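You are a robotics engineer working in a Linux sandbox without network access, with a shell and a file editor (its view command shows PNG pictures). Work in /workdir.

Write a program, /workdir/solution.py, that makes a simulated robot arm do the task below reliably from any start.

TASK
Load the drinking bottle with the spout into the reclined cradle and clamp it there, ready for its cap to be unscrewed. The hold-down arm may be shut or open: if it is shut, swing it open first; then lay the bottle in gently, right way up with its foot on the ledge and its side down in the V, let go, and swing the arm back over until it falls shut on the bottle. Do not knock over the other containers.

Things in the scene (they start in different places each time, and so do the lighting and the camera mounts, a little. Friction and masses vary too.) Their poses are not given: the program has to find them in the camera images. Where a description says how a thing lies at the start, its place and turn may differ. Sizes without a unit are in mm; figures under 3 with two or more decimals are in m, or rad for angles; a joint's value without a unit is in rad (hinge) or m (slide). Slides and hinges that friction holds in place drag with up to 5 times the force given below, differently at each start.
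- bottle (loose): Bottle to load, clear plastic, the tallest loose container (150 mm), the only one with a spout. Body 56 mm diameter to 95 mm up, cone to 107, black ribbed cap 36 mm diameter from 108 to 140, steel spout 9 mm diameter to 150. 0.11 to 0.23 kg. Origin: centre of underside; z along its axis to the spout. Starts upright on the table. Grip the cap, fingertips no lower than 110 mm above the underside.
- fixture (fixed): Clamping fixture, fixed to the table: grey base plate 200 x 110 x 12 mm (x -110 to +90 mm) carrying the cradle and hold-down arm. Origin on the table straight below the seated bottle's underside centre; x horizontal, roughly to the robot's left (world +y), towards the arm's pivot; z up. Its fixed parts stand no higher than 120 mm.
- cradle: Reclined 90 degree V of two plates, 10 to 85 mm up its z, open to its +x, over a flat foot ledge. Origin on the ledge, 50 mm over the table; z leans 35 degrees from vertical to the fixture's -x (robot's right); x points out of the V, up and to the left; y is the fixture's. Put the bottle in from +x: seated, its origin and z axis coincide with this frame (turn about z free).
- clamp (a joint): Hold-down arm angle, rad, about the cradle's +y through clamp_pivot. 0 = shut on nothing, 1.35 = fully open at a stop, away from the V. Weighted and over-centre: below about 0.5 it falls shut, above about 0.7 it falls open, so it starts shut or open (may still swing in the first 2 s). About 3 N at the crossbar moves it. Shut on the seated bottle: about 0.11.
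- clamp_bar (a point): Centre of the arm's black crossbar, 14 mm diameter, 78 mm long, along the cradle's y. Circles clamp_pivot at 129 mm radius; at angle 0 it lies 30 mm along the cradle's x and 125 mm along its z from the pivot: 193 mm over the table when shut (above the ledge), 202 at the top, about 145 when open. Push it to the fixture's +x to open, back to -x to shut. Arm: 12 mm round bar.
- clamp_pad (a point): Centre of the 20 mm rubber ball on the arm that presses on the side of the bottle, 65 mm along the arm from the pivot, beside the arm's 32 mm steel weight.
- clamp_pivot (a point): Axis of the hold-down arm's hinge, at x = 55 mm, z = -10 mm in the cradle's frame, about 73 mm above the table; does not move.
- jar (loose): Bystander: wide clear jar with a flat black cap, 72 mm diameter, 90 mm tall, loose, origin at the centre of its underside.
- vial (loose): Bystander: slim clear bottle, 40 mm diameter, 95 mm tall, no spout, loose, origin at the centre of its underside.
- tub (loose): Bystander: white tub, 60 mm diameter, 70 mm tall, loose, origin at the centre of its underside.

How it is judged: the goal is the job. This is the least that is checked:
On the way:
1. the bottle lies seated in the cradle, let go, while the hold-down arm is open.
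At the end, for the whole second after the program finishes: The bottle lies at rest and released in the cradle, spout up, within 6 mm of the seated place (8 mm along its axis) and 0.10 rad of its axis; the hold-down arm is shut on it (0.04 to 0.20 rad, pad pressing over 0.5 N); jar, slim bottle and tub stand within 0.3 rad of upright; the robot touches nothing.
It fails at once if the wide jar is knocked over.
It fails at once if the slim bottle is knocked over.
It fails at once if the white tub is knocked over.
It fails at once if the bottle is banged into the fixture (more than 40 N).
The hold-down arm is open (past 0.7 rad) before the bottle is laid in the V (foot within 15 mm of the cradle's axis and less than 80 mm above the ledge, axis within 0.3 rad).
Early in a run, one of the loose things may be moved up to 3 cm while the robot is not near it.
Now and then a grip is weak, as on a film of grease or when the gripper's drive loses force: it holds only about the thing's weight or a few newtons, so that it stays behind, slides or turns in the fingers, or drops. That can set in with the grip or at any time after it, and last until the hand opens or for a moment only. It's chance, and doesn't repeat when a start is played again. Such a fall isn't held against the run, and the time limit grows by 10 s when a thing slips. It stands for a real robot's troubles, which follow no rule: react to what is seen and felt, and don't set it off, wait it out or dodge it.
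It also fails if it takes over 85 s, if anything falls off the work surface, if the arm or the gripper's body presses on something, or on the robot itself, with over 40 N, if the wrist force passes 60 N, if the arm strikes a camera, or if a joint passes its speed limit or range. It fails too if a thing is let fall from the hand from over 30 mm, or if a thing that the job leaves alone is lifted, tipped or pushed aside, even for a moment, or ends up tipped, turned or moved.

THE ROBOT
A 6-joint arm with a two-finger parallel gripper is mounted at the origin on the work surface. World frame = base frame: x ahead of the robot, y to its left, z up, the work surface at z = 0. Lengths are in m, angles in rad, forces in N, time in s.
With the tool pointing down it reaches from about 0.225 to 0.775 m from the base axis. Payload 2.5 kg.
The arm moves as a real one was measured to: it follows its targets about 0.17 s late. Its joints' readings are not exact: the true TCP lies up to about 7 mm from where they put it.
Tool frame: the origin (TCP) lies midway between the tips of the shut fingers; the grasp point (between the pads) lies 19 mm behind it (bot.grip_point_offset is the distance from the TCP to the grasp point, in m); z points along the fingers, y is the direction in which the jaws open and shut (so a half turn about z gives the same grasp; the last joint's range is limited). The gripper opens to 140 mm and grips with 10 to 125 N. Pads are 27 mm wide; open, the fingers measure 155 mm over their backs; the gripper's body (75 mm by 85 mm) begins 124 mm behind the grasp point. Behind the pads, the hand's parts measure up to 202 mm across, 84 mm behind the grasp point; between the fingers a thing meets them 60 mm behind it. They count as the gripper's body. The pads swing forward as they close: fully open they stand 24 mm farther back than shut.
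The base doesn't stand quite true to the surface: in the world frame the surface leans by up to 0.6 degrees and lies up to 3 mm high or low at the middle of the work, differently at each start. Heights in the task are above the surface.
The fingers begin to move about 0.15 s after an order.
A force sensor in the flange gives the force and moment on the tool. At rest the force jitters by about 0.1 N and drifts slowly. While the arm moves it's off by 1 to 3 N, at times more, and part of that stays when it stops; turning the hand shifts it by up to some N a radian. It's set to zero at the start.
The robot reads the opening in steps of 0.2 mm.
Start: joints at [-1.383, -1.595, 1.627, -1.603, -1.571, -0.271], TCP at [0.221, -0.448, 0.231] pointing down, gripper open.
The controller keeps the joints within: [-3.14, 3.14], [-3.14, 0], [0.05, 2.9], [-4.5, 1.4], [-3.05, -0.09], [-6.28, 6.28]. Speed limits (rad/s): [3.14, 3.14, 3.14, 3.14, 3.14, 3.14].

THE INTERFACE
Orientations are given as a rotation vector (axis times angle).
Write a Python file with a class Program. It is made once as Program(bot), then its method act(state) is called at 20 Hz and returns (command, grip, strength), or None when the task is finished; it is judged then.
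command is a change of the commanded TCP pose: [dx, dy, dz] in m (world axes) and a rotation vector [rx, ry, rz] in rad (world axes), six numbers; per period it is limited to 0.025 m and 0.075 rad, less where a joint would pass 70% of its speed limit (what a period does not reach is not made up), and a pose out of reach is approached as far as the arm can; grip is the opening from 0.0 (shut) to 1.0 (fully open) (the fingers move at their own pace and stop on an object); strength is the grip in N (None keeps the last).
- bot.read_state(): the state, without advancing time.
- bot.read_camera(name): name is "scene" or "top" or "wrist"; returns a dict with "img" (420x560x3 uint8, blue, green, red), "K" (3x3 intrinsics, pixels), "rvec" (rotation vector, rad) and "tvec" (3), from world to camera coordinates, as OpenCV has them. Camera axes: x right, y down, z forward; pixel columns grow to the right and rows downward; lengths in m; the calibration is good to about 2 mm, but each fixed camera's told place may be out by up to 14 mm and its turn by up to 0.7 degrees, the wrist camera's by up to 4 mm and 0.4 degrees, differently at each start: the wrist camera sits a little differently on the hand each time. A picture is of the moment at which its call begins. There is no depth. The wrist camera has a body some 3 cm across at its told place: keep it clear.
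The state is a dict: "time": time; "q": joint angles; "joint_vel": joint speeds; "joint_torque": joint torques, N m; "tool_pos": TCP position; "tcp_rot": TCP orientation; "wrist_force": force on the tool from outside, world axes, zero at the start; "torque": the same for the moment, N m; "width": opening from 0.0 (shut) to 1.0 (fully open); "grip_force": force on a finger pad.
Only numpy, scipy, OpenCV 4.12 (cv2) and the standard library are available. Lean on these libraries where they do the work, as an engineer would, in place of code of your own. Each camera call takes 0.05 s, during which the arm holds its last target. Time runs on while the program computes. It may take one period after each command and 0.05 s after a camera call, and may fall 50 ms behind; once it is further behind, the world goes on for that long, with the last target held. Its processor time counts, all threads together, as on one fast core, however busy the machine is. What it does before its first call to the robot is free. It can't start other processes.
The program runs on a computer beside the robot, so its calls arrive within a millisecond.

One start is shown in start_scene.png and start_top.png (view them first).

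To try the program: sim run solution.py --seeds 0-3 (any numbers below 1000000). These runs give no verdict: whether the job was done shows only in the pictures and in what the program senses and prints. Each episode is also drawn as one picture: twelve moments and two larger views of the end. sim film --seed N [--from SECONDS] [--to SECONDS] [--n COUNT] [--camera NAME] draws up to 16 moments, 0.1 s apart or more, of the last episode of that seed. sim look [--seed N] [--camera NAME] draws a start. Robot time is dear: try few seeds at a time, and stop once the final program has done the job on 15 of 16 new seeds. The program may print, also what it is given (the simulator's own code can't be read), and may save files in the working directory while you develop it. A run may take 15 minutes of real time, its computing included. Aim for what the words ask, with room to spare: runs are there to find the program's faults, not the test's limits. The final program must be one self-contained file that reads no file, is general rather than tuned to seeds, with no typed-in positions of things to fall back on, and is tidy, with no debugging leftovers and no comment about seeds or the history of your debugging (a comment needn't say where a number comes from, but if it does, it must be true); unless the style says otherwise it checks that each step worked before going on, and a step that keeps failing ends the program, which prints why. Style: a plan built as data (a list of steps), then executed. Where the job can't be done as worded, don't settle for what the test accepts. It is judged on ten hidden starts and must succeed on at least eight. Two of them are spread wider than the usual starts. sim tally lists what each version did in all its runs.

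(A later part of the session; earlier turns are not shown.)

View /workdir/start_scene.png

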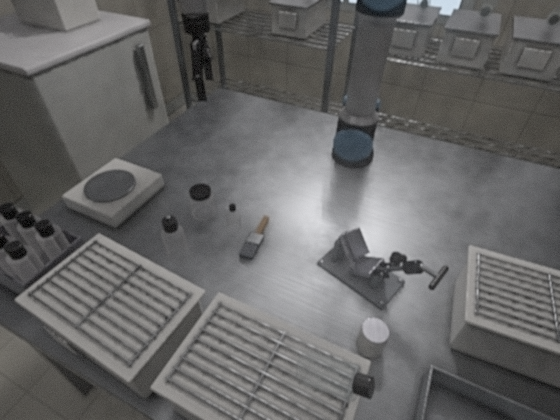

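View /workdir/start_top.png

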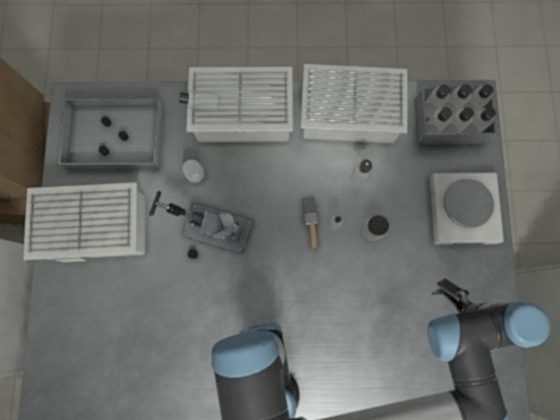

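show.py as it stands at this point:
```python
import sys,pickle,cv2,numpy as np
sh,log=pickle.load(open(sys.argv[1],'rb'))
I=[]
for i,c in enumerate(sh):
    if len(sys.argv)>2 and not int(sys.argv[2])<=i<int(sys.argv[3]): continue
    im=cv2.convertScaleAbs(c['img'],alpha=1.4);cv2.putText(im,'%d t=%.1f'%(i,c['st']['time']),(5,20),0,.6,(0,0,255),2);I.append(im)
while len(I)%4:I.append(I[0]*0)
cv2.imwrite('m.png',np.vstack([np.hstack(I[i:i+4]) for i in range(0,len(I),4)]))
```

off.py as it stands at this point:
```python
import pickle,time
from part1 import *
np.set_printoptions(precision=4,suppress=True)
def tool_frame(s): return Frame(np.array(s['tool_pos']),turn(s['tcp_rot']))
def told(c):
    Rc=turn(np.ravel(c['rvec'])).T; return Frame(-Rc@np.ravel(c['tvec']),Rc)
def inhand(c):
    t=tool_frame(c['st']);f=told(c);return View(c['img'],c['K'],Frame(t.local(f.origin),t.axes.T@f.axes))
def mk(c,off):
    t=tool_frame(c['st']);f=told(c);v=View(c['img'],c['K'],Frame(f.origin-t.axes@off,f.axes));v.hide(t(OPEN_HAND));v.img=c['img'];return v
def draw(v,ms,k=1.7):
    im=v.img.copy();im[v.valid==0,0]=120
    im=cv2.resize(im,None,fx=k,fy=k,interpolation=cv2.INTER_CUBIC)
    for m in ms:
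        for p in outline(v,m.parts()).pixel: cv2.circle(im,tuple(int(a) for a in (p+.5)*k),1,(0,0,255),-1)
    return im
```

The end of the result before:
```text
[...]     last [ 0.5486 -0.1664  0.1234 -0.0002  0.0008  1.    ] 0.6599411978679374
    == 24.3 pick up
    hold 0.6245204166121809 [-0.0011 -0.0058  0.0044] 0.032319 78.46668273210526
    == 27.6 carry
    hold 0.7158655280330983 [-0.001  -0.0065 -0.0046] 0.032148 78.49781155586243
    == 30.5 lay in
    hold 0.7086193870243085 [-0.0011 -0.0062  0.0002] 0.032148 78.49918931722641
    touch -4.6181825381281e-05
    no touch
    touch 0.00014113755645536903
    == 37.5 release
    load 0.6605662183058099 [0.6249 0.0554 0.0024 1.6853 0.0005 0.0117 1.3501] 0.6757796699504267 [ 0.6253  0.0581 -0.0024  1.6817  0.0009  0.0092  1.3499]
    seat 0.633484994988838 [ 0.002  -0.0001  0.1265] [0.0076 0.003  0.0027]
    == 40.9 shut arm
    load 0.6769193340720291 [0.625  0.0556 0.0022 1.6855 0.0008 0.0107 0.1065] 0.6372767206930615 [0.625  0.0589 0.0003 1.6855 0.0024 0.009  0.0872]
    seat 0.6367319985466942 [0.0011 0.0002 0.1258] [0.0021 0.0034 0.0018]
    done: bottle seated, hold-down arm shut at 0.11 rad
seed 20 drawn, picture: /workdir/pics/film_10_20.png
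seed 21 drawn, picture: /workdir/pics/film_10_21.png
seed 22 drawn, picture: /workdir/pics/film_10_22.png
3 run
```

```bash
cd /workdir; python3 show.py data/r84215903.pkl 0 8; cat > tr.py <<'E'
import pickle,sys,numpy as np
np.set_printoptions(precision=4,suppress=True,linewidth=200)
sh,log=pickle.load(open(f'data/{sys.argv[1]}.pkl','rb'))
for s in [s for s in log if float(sys.argv[2])<s['time']<float(sys.argv[3])][::int(sys.argv[4])]:
    print('%.2f'%s['time'],s['tool_pos'],s['wrist_force'].round(1),s['torque'].round(2),round(s['width']*140,1),round(s['grip_force'],1))
E
python3 tr.py r84211985 5.5 17 6; echo;python3 tr.py r84211985 19.3 23 4; echo; python3 tr.py r84211985 26.5 33 3; echo; python3 tr.py r84211985 35 44 6; sim run --help >/dev/null
```

View /workdir/m.png

```text
5.55 [ 0.5    -0.0212  0.3501] [-0.2 -9.3 -0.6] [-0.44 -0.   -0.2 ] 140.0 0.0
8.21 [ 0.5011 -0.0213  0.3491] [-0.5 -7.8 -0.4] [-0.34  0.07 -0.16] 140.0 0.0
8.51 [ 0.5278 -0.0553  0.3231] [-0.4 -9.1 -1.6] [-0.59  0.04 -0.18] 140.0 0.0
8.81 [ 0.5733 -0.1151  0.2779] [-0.6 -9.9 -2.3] [-1.04 -0.02 -0.2 ] 140.0 0.0
9.11 [ 0.6022 -0.1544  0.2474] [  0.6 -10.1  -3.6] [-1.37 -0.04 -0.22] 140.0 0.0
9.46 [ 0.6051 -0.158   0.245 ] [ 0.4 -9.1 -2.5] [-1.22  0.02 -0.19] 140.0 0.0
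9.76 [ 0.6047 -0.1422  0.2398] [ -0.3 -11.   -2.3] [-1.24  0.   -0.19] 92.7 0.0
10.06 [ 0.6036 -0.0963  0.2283] [ 0.3 -8.3 -0.8] [-0.34 -0.03 -0.2 ] 43.9 0.0
10.36 [ 0.6036 -0.0813  0.225 ] [-0.2 -9.1 -0.6] [-0.31 -0.01 -0.2 ] 43.9 0.0
10.66 [ 0.6036 -0.081   0.2234] [ 0.3 -8.8 -0.3] [-0.32 -0.01 -0.17] 43.9 0.0
10.96 [ 0.6037 -0.081   0.2069] [ 0.1 -9.2 -0.7] [-0.33 -0.02 -0.18] 43.9 0.0
11.26 [ 0.6036 -0.081   0.1841] [ 0.1 -8.8 -0.2] [-0.35 -0.02 -0.19] 43.9 0.0
11.56 [ 0.6036 -0.081   0.1751] [ 0.3 -9.  -0.3] [-0.35 -0.02 -0.2 ] 43.9 0.0
11.86 [ 0.6036 -0.0806  0.1747] [-0.  -8.5 -0.4] [-0.38 -0.02 -0.19] 43.9 0.0
12.16 [ 0.6033 -0.0709  0.1768] [  0.7 -10.6   0.3] [-0.77 -0.09 -0.24] 43.9 0.9
12.46 [ 0.603  -0.0543  0.1821] [  0.1 -11.    1.1] [-0.85 -0.13 -0.25] 43.9 1.0
12.76 [ 0.6025 -0.0366  0.1854] [  0.3 -10.4   0.7] [-0.57 -0.13 -0.22] 43.9 0.7
13.06 [ 0.602  -0.0186  0.1861] [ 0.7 -9.5  1.6] [-0.33 -0.11 -0.2 ] 43.9 0.5
13.36 [ 0.6015 -0.0007  0.184 ] [-0.1 -9.2  1. ] [-0.11 -0.08 -0.18] 43.9 0.3
13.66 [0.6011 0.0166 0.1793] [ 0.5 -8.9  0.9] [ 0.1  -0.07 -0.18] 43.9 0.1
13.96 [0.6006 0.033  0.172 ] [ 0.  -8.3  1. ] [ 0.3  -0.04 -0.17] 43.9 0.0
14.26 [0.6003 0.0426 0.1666] [-0.1 -7.8  0.8] [ 0.38 -0.04 -0.16] 43.9 0.0
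14.56 [0.6003 0.0434 0.1661] [ 0.3 -8.2  1.3] [ 0.34 -0.03 -0.17] 43.9 0.0
14.86 [0.6003 0.0434 0.1844] [-0.6 -8.   0.2] [ 0.38 -0.02 -0.16] 43.9 0.0
15.16 [0.6007 0.0434 0.2275] [-0.1 -8.6  1.9] [ 0.32 -0.03 -0.16] 43.9 0.0
15.46 [0.6004 0.0434 0.2348] [-0.  -8.   0.8] [ 0.36 -0.02 -0.17] 43.9 0.0
15.76 [0.6006 0.028  0.2354] [-0.7 -6.3  0.9] [ 0.52 -0.02 -0.16] 78.8 0.0
16.06 [ 0.6021 -0.0412  0.2379] [-1.7 -7.8 -0.9] [-0.32 -0.03 -0.16] 140.0 0.0
16.36 [ 0.6044 -0.1191  0.2422] [ -0.1 -10.8  -1.5] [-1.1  -0.02 -0.19] 140.0 0.0
16.66 [ 0.6054 -0.1555  0.2444] [ 0.3 -9.  -2.8] [-1.27  0.03 -0.16] 140.0 0.0

19.31 [ 0.6523 -0.2383  0.1761] [ 0.2 -8.8 -0.2] [-0.07 -0.03 -0.17] 140.0 0.0
19.56 [ 0.6523 -0.2381  0.176 ] [ 0.3 -8.7 -0.2] [-0.09 -0.04 -0.18] 130.1 0.0
19.76 [ 0.6523 -0.2381  0.176 ] [ 0.4 -8.5 -0.2] [-0.09 -0.03 -0.18] 80.2 0.0
19.96 [ 0.6523 -0.2381  0.1759] [ 0.3 -9.   0.3] [-0.08 -0.02 -0.17] 66.0 0.0
20.16 [ 0.6526 -0.2384  0.1713] [-0.1 -8.5 -0.2] [-0.1  -0.02 -0.18] 66.0 0.0
20.36 [ 0.6531 -0.2389  0.1582] [ 0.3 -9.   0.5] [-0.1  -0.02 -0.19] 66.0 0.0
20.56 [ 0.6533 -0.239   0.1425] [-0.4 -8.6 -0. ] [-0.1  -0.03 -0.16] 66.0 0.0
20.76 [ 0.6533 -0.239   0.1274] [ 0.4 -9.  -0.8] [-0.09 -0.02 -0.18] 66.0 0.0
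20.96 [ 0.6532 -0.239   0.1194] [ 0.3 -8.6 -0.4] [-0.08 -0.02 -0.18] 66.0 0.0
21.16 [ 0.6533 -0.239   0.1181] [ 0.3 -8.6  0. ] [-0.1  -0.02 -0.17] 66.0 0.0
21.36 [ 0.6533 -0.239   0.118 ] [-0.1 -8.5 -0. ] [-0.09 -0.03 -0.18] 66.0 0.0
21.56 [ 0.6536 -0.2392  0.1185] [ 0.4 -8.6  4.4] [-0.12 -0.16 -0.18] 32.3 79.4
21.76 [ 0.6535 -0.2392  0.1185] [ 0.9 -8.7  2.4] [-0.13 -0.37 -0.19] 32.3 79.2
21.96 [ 0.6531 -0.239   0.1207] [ 0.1 -9.  -1.7] [-0.1  -0.04 -0.19] 32.3 78.9
22.16 [ 0.6532 -0.239   0.1277] [-0.3 -8.3 -1. ] [-0.09 -0.03 -0.18] 32.3 78.9
22.36 [ 0.6532 -0.239   0.1313] [-0.1 -8.5 -1.6] [-0.09 -0.02 -0.18] 32.3 78.9
22.56 [ 0.6532 -0.239   0.1318] [ 0.1 -8.7 -1.6] [-0.1  -0.01 -0.17] 32.3 78.9
22.81 [ 0.6531 -0.2389  0.135 ] [ 0.5 -8.8 -2.7] [-0.1  -0.01 -0.18] 32.3 78.9

26.51 [ 0.6052 -0.1258  0.1604] [ 0.1 -9.  -4.1] [-1.57  0.   -0.19] 32.3 78.9
26.71 [ 0.6052 -0.1259  0.1602] [ 0.4 -8.7 -3.7] [-1.55 -0.   -0.19] 32.3 78.9
26.86 [ 0.6052 -0.1265  0.1598] [ 0.4 -9.1 -4.3] [-1.56  0.01 -0.19] 32.3 78.9
27.01 [ 0.6052 -0.1275  0.1591] [ 0.2 -8.9 -4.3] [-1.56  0.   -0.18] 32.3 78.9
27.16 [ 0.6053 -0.1284  0.1585] [ 0.2 -8.9 -4.5] [-1.57  0.01 -0.19] 32.3 78.9
27.31 [ 0.6053 -0.1294  0.1578] [ 0.  -9.2 -4.1] [-1.56  0.01 -0.2 ] 32.3 78.9
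27.46 [ 0.6053 -0.1304  0.1571] [ 0.3 -8.9 -4.1] [-1.56  0.01 -0.19] 32.3 78.9
27.61 [ 0.6053 -0.1313  0.1565] [-0.5 -7.7 -3.4] [-1.11  0.28  0.01] 32.3 78.9
27.76 [ 0.6052 -0.1313  0.1563] [-0.8 -8.  -4.4] [-1.33  0.27 -0.01] 32.3 79.0
27.91 [ 0.6052 -0.1309  0.1567] [ 0.1 -8.3 -4.6] [-1.54  0.01 -0.18] 32.3 79.0
28.06 [ 0.6052 -0.1308  0.1567] [ 0.3 -8.6 -4.5] [-1.56  0.02 -0.19] 32.3 79.0
28.21 [ 0.6052 -0.1306  0.1565] [ 0.6 -8.8 -4.2] [-1.56  0.   -0.19] 32.3 79.0
28.36 [ 0.6052 -0.1302  0.1559] [ 0.5 -9.  -4.1] [-1.57 -0.   -0.18] 32.3 79.0
28.51 [ 0.6052 -0.1298  0.1553] [ 0.3 -8.8 -3.9] [-1.56  0.   -0.19] 32.3 79.0
28.66 [ 0.6052 -0.1294  0.1547] [ 0.3 -8.9 -4.1] [-1.56  0.   -0.18] 32.3 79.0
28.81 [ 0.6052 -0.129   0.1541] [ 0.1 -8.8 -4. ] [-1.56  0.   -0.18] 32.3 79.0
28.96 [ 0.6052 -0.1286  0.1534] [-0.2 -9.2 -4. ] [-1.56  0.   -0.18] 32.3 79.0
29.11 [ 0.6052 -0.1281  0.1528] [ 0.2 -8.7 -4.3] [-1.56  0.   -0.2 ] 32.3 79.0
29.26 [ 0.6052 -0.1277  0.1522] [ 0.3 -8.9 -4.6] [-1.56  0.01 -0.2 ] 32.3 79.0
29.41 [ 0.6052 -0.1273  0.1516] [-0.  -9.1 -4.3] [-1.56  0.01 -0.2 ] 32.3 79.0
29.56 [ 0.6051 -0.1269  0.151 ] [ 0.  -9.4 -4.3] [-1.56 -0.   -0.19] 32.3 79.0
29.71 [ 0.6051 -0.1264  0.1503] [-0.  -9.4 -4.3] [-1.57  0.   -0.2 ] 32.3 79.0
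29.86 [ 0.6051 -0.126   0.1497] [ 0.2 -9.4 -3.8] [-1.56 -0.   -0.19] 32.3 79.0
30.01 [ 0.6051 -0.1256  0.1491] [ 0.2 -9.2 -3.8] [-1.56  0.   -0.2 ] 32.3 79.0
30.16 [ 0.6051 -0.1252  0.1485] [-0.4 -9.3 -4.3] [-1.56  0.   -0.2 ] 32.3 79.0
30.31 [ 0.6051 -0.1248  0.1479] [-0.2 -9.3 -4.4] [-1.57  0.   -0.19] 32.3 79.0
30.46 [ 0.6051 -0.1243  0.1473] [-0.5 -9.3 -4.3] [-1.55  0.   -0.19] 32.3 79.0
30.61 [ 0.6051 -0.1239  0.1466] [ 0.1 -9.3 -4.4] [-1.56  0.02 -0.2 ] 32.3 79.0
30.76 [ 0.6051 -0.1235  0.146 ] [-0.2 -9.2 -4.6] [-1.56  0.01 -0.2 ] 32.3 79.0
30.91 [ 0.605  -0.1231  0.1454] [-0.3 -9.5 -4.5] [-1.57  0.01 -0.2 ] 32.3 79.0
31.06 [ 0.6051 -0.1229  0.1452] [-0.2 -9.1 -4.3] [-1.56  0.01 -0.19] 32.3 79.0
31.21 [ 0.605  -0.123   0.1453] [-0.2 -9.3 -4.4] [-1.57  0.01 -0.19] 32.3 79.0
31.36 [ 0.6051 -0.1236  0.1461] [ 0.3 -9.5 -4.3] [-1.56  0.01 -0.19] 32.3 79.0
31.51 [ 0.6051 -0.1248  0.148 ] [ 0.3 -9.5 -3.9] [-1.56  0.01 -0.21] 32.3 79.0
31.66 [ 0.6051 -0.1259  0.1495] [ 0.4 -9.  -4.7] [-1.57  0.01 -0.18] 32.3 79.0
31.81 [ 0.6051 -0.1262  0.15  ] [ 0.5 -9.2 -5. ] [-1.56  0.01 -0.19] 32.3 79.0
31.96 [ 0.6051 -0.1263  0.1501] [-0.  -8.8 -4.5] [-1.57  0.02 -0.2 ] 32.3 79.0
32.11 [ 0.6051 -0.1263  0.1501] [ 0.1 -9.  -4.4] [-1.56  0.01 -0.18] 32.3 79.0
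32.26 [ 0.6052 -0.1263  0.1502] [ 0.4 -9.5 -2.8] [-1.22  0.04 -0.2 ] 54.7 0.0
32.41 [ 0.6051 -0.1263  0.1504] [ 0.3 -8.7 -3. ] [-1.23  0.03 -0.19] 66.0 0.0
32.56 [ 0.6052 -0.1286  0.1536] [ 0.5 -8.5 -3.8] [-1.22  0.04 -0.19] 66.0 0.0
32.71 [ 0.6054 -0.1354  0.1632] [-0.3 -8.3 -3.7] [-1.23  0.04 -0.19] 66.0 0.0
32.86 [ 0.6058 -0.1448  0.1763] [-0.  -9.1 -3.1] [-1.22  0.02 -0.2 ] 66.0 0.0

35.01 [ 0.6031 -0.0704  0.2373] [-0.2 -7.6 -0.2] [-0.02 -0.02 -0.2 ] 140.0 0.0
35.31 [ 0.6031 -0.0589  0.2369] [ 0.1 -8.9 -0.3] [-0.07 -0.01 -0.18] 140.0 0.0
35.77 [ 0.6031 -0.0542  0.235 ] [  0.6 -10.3   0.3] [-0.27 -0.05 -0.19] 130.1 0.0
36.07 [0.602  0.0037 0.2133] [-0.4 -9.5 -0.1] [ 0.12 -0.04 -0.17] 55.2 0.0
36.37 [0.5999 0.0844 0.1833] [-0.6 -6.3  0.4] [ 0.65 -0.04 -0.16] 43.9 0.0
36.67 [0.5988 0.1182 0.171 ] [-0.1 -7.5  1.2] [ 0.65 -0.05 -0.16] 43.9 0.0
36.97 [0.5989 0.1197 0.1701] [ 0.1 -7.6  1.7] [ 0.58 -0.03 -0.16] 43.9 0.0
37.27 [0.5989 0.1198 0.1565] [ 0.1 -7.9  1.8] [ 0.59 -0.04 -0.15] 43.9 0.0
37.57 [0.5988 0.1198 0.1333] [-0.3 -8.   1.2] [ 0.61 -0.04 -0.16] 43.9 0.0
37.87 [0.5987 0.1198 0.1213] [-0.1 -7.7  1.2] [ 0.61 -0.04 -0.16] 43.9 0.0
38.17 [0.5988 0.1196 0.1206] [-0.1 -7.5  1.4] [ 0.6  -0.03 -0.14] 43.9 0.0
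38.47 [0.5989 0.1132 0.1242] [-0.  -7.5  0.8] [ 0.65 -0.05 -0.15] 43.9 0.2
38.77 [0.5992 0.1033 0.1371] [-1.2 -0.5  4.6] [ 2.42  0.4  -0.48] 43.9 3.1
39.07 [0.5995 0.0911 0.1506] [-1.4 -4.   2.7] [ 1.57  0.33 -0.38] 43.9 1.9
39.37 [0.5998 0.0774 0.1623] [-0.9 -6.   1.9] [ 1.07  0.3  -0.31] 43.9 1.2
39.67 [0.6001 0.0621 0.172 ] [-1.3 -6.4  1.6] [ 0.71  0.25 -0.26] 43.9 0.8
39.97 [0.6005 0.0457 0.1795] [-0.3 -7.2  0.8] [ 0.41  0.17 -0.23] 43.9 0.5
40.27 [0.601  0.0284 0.1844] [-0.3 -8.   0.3] [ 0.19  0.09 -0.19] 43.9 0.3
40.57 [0.6015 0.0106 0.1868] [-0.  -8.1 -0.2] [-0.04  0.03 -0.18] 43.9 0.1
40.87 [ 0.6019 -0.0054  0.1868] [-0.4 -8.4 -0.2] [-0.23 -0.02 -0.17] 43.9 0.0
41.17 [ 0.602  -0.0093  0.1867] [-0.1 -8.8 -0.2] [-0.2  -0.01 -0.17] 43.9 0.0
41.47 [ 0.6018 -0.0094  0.19  ] [ 0.2 -8.9 -1.4] [-0.22 -0.02 -0.18] 43.9 0.0
41.77 [ 0.6022 -0.0095  0.2236] [ 0.1 -8.7  0.5] [-0.2  -0.02 -0.18] 43.9 0.0
42.07 [ 0.602  -0.0094  0.2346] [ 0.3 -8.6 -1. ] [-0.2  -0.01 -0.18] 43.9 0.0
42.37 [ 0.6022 -0.0196  0.2354] [ 0.3 -7.9 -0.6] [-0.09 -0.01 -0.18] 66.3 0.0
42.67 [ 0.6031 -0.0545  0.2366] [-0.2 -9.3  0.4] [-0.17 -0.02 -0.17] 139.2 0.0
43.02 [ 0.6031 -0.0587  0.2368] [ 0.2 -7.9  0.4] [-0.05 -0.03 -0.18] 140.0 0.0
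43.32 [ 0.6033 -0.0744  0.2381] [-1.1 -7.1 -0.1] [-0.08 -0.   -0.18] 140.0 0.0
43.62 [ 0.6044 -0.1235  0.2421] [ 0.2 -9.9 -1.6] [-0.92 -0.02 -0.18] 140.0 0.0
43.92 [ 0.6055 -0.1553  0.2453] [-0.1 -9.6 -2.9] [-1.29  0.03 -0.18] 140.0 0.0
```

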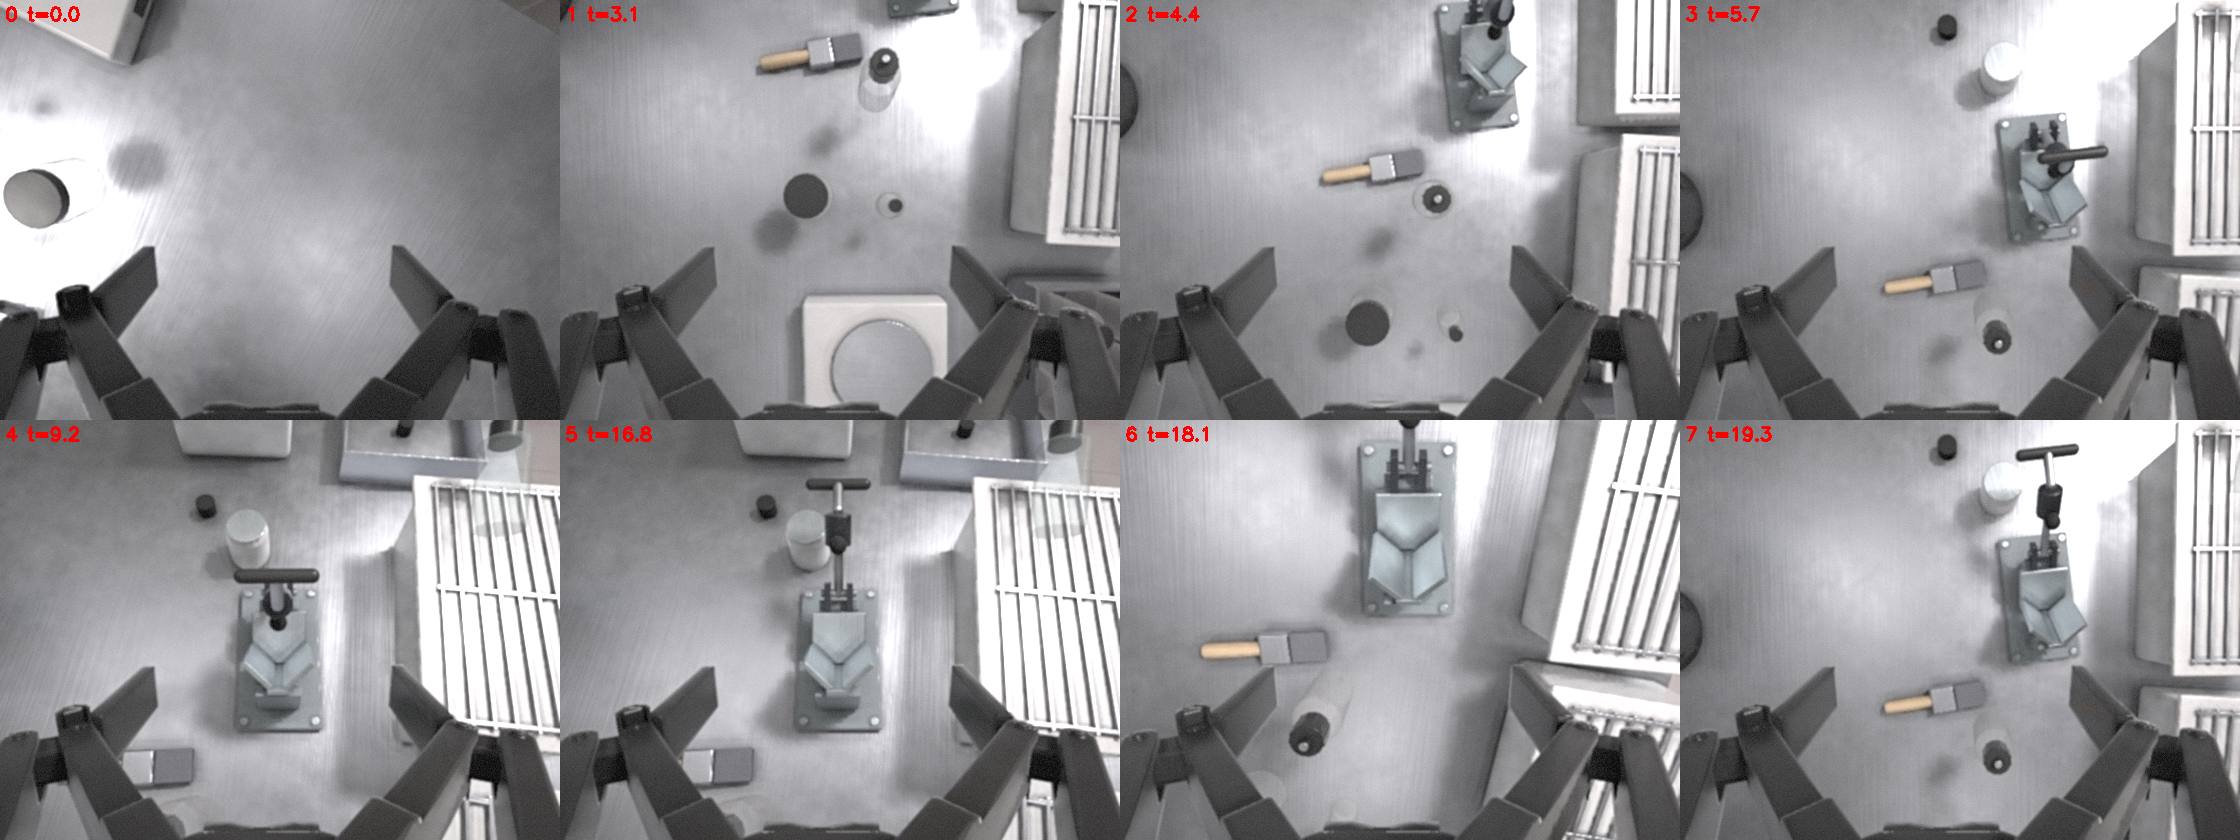

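```bash
cd /workdir; cat > o4.py <<'E'
from off import *
for fn,f in(('r84211985',[0.6038,-0.0615,0.0018,1.5962]),('r84216132',[0.5529,-0.0206,0.0026,1.2874]),('r84215903',[0.625,0.0563,0.001,1.6863]),('r80410503',[0.6347,0.0963,-0.0018,1.8937]),('r80409114',[0.5775,0.0056,-0.0019,1.2887])):
    sh,log=pickle.load(open(f'data/{fn}.pkl','rb'))
    off=np.array(refine([inhand(c) for c in sh[:1]],Pads(0,0,0),[.003]*3,(12,6,3,2)))
    f=Fixture(*f,0,0,0);E=[]
    for i,c in enumerate(sh):
        v=mk(c,off)
        if c['st']['width']<.9:
            v.hide(tool_frame(c['st'])(HOLDING_HAND));v.hide(tool_frame(c['st'])(np.array([(.045,.025,0),(.045,-.025,0),(-.1,-.03,0),(-.1,.03,0)])))
        g=refit_fixture(v,f);m=match([v],g.parts())
        if m<.45: continue
        g=refine([v],g,FIXTURE_SPREAD._replace(z=.02,pitch=.02,clamp=.001 if g.clamp>1 else .03),(3,2,2))
        print('  ',i,round(m,2),f.cradle.local(g.cradle.origin)*1e3,round(g.pitch,4),round(g.clamp,3),f.cradle.local(c['st']['tool_pos']))
        line=outline(v,g.parts());steps=np.arange(-2,2.1,.2);ac=line.pixel+steps[:,None,None]*line.normal
        ct=v.contrast(ac,line.normal,line.shade);E.append((v,g,line,line.pixel+steps[ct.argmax(0),None]*line.normal,np.sqrt(line.weight)*saturate(np.maximum(ct.max(0),0))))
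    def res(p):
        o=[]
        for v,g,line,e,w in E:
            h=Fixture(*(np.array(f[:6])+p[:6]),g.clamp);P=v.camera.local(outline_points(line,h.parts()))@turn(p[8:11]).T;x=P[:,:2]/P[:,2:]
            x=x*(1+p[6]+p[7]*(x**2).sum(1,keepdims=True));u=x*v.matrix[0,0]+v.matrix[:2,2]
            o.append(w*((u-e)*line.normal).sum(1))
        return np.concatenate(o)
    r=least_squares(res,np.zeros(11),loss='soft_l1',f_scale=.5);print(fn,r.x,r.fun.std())
E
python3 o4.py
```

```text
   2 0.6 [1.9694 2.0585 4.3835] 0.0331 -0.022 [0.0597 0.1073 0.3223]
   3 0.56 [5.6668 0.6341 4.5616] 0.0107 -0.002 [0.207  0.1027 0.2191]
   4 0.63 [ 0.5811  0.4089 -1.5293] 0.0157 0.006 [0.0319 0.0013 0.2136]
   5 0.62 [0.8844 0.3018 1.4773] 0.0294 1.35 [0.0325 0.0008 0.213 ]
   9 0.59 [ 1.6952 -1.9931 -3.0131] 0.0188 1.35 [0.0296 0.0004 0.1666]
   10 0.6 [ 2.007  -2.2169 -4.7932] 0.0134 1.35 [0.0095 0.0002 0.1258]
   11 0.59 [1.1597 0.4967 3.2823] 0.0338 1.35 [0.0328 0.0006 0.2141]
   12 0.63 [ 1.1006 -2.8697 -0.4602] 0.0144 1.35 [0.1084 0.0006 0.15  ]
   13 0.6 [ 2.4528 -2.356   0.1636] -0.0023 0.115 [0.1085 0.0006 0.1499]
   14 0.64 [0.6055 0.5089 0.7781] 0.0297 0.1 [0.033  0.0006 0.2142]
r84211985 [ 0.0077  0.0039  0.0017 -0.0106 -0.0196  0.0089  0.0109 -0.0441 -0.0086
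 -0.0138 -0.008 ] 0.751759133355469
   2 0.68 [ 0.9393 -0.4924  2.7532] 0.0233 -0.014 [0.0172 0.0006 0.351 ]
   3 0.64 [ 3.9894 -1.0595  2.2095] 0.0155 -0.013 [0.1588 0.0509 0.2519]
   4 0.68 [-0.3473 -0.157  -3.4806] 0.0125 0.003 [ 0.0317 -0.0013  0.2133]
   5 0.65 [0.6523 0.0183 0.5771] 0.0197 1.35 [0.0313 0.0002 0.2119]
   9 0.63 [ 1.3881 -0.773  -4.5242] 0.0195 1.35 [0.0292 0.0001 0.1673]
   10 0.61 [ 1.2055 -0.3632 -3.8542] 0.0125 1.35 [0.0088 0.0001 0.1247]
   11 0.65 [ 0.5994  0.1937 -1.7232] 0.0152 1.35 [0.0318 0.0001 0.2142]
   12 0.64 [-0.0221 -0.2337 -3.7959] 0.0086 1.35 [0.1076 0.0001 0.1505]
   13 0.6 [ 1.2892 -0.4238 -2.5067] 0.0018 0.101 [0.1078 0.0001 0.1503]
   14 0.69 [ 0.0864 -0.1181 -3.8671] 0.016 0.106 [0.032  0.0001 0.2144]
r84216132 [-0.0001  0.003  -0.0015 -0.0045  0.0028  0.0075  0.0082 -0.0239 -0.0037
  0.0024 -0.0036] 0.6386650386535817
   2 0.66 [2.018  3.9758 7.3374] 0.0267 0.003 [-0.0254  0.1537  0.3828]
   3 0.7 [2.8142 0.2182 1.0736] 0.02 -0.018 [0.1211 0.133  0.2803]
   4 0.65 [2.1093 0.0908 0.6188] 0.0048 -0.007 [0.0318 0.0009 0.2131]
   5 0.65 [0.8839 0.011  0.338 ] 0.0259 1.35 [0.0329 0.0001 0.2148]
   7 0.72 [ 0.2564 -1.5214 -3.9495] 0.0178 1.35 [0.121  0.1327 0.2801]
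   8 0.58 [2.1186 4.4884 8.2365] 0.0257 0.004 [-0.0251  0.1537  0.3826]
   13 0.62 [ 1.4369 -0.9964 -4.5097] 0.0173 1.35 [0.0298 0.     0.1675]
   15 0.66 [ 0.9685  0.3139 -1.8297] 0.0185 1.35 [ 0.0323 -0.0002  0.2142]
   16 0.65 [-0.3133 -0.1854 -4.5075] 0.0086 1.35 [ 0.1079 -0.0002  0.1503]
   17 0.61 [ 0.8925  0.0501 -4.0755] -0.0046 0.101 [ 0.1081 -0.0002  0.1501]
   18 0.67 [ 0.5423  0.2496 -3.5598] 0.0144 0.102 [ 0.0325 -0.0002  0.2143]
r84215903 [-0.0013  0.0029 -0.0006 -0.0097  0.0034  0.0077  0.0052 -0.0308 -0.0039
  0.0022 -0.0066] 0.6920081936594902
   2 0.6 [-1.0103 -0.5579  0.4071] 0.0208 -0.019 [0.1079 0.171  0.3051]
   3 0.64 [-0.4105 -0.2146 -1.0215] 0.0093 0.002 [ 0.0279 -0.0011  0.212 ]
   4 0.54 [ 0.3714 -0.3495  1.5686] 0.0106 1.35 [ 0.0293 -0.0008  0.2103]
   9 0.5 [ 0.5249 -0.2699 -1.6483] 0.0141 1.35 [ 0.0461 -0.0005  0.2261]
   10 0.64 [ 1.1449 -0.5436 -2.6877] 0.0055 1.35 [ 0.0067 -0.0003  0.1218]
   11 0.53 [ 0.8367 -0.5803  0.1991] 0.001 1.35 [ 0.0005 -0.0004  0.1142]
   12 0.53 [ 0.326  -0.2036 -0.0919] 0.0108 1.35 [ 0.0312 -0.0006  0.2146]
   13 0.65 [ 0.3319 -0.6277 -0.3053] 0.0092 0.116 [ 0.0316 -0.0017  0.2127]
r80410503 [-0.0013  0.0052 -0.0028  0.0082 -0.0022  0.002   0.0108  0.0152 -0.009
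  0.0002  0.0092] 0.48129070796002615
   2 0.67 [-1.6498 -3.1174 -1.9369] 0.0085 1.35 [0.1253 0.0617 0.2931]
   3 0.68 [ 0.2384 -0.5125  2.4574] 0.0136 1.35 [ 0.029  -0.0021  0.214 ]
   8 0.68 [ 0.0946 -1.4996 -0.2355] 0.0224 1.35 [0.0457 0.0003 0.2265]
   9 0.8 [ 1.0226 -0.8222  1.7025] 0.0084 1.35 [0.0064 0.0003 0.1219]
   10 0.65 [ 0.7934 -0.7865  2.7821] 0.0068 1.35 [-0.0006  0.0006  0.1151]
   11 0.69 [0.2513 0.1505 1.6855] 0.0146 1.35 [0.0306 0.0003 0.2148]
   12 0.66 [-1.2829  0.0015 -0.9372] -0.0004 0.113 [ 0.0311 -0.0022  0.2136]
r80409114 [ 0.0018  0.0051  0.0009 -0.0021 -0.0117 -0.0134  0.002   0.0115 -0.0121
  0.0013  0.0029] 0.5780412464309277
```

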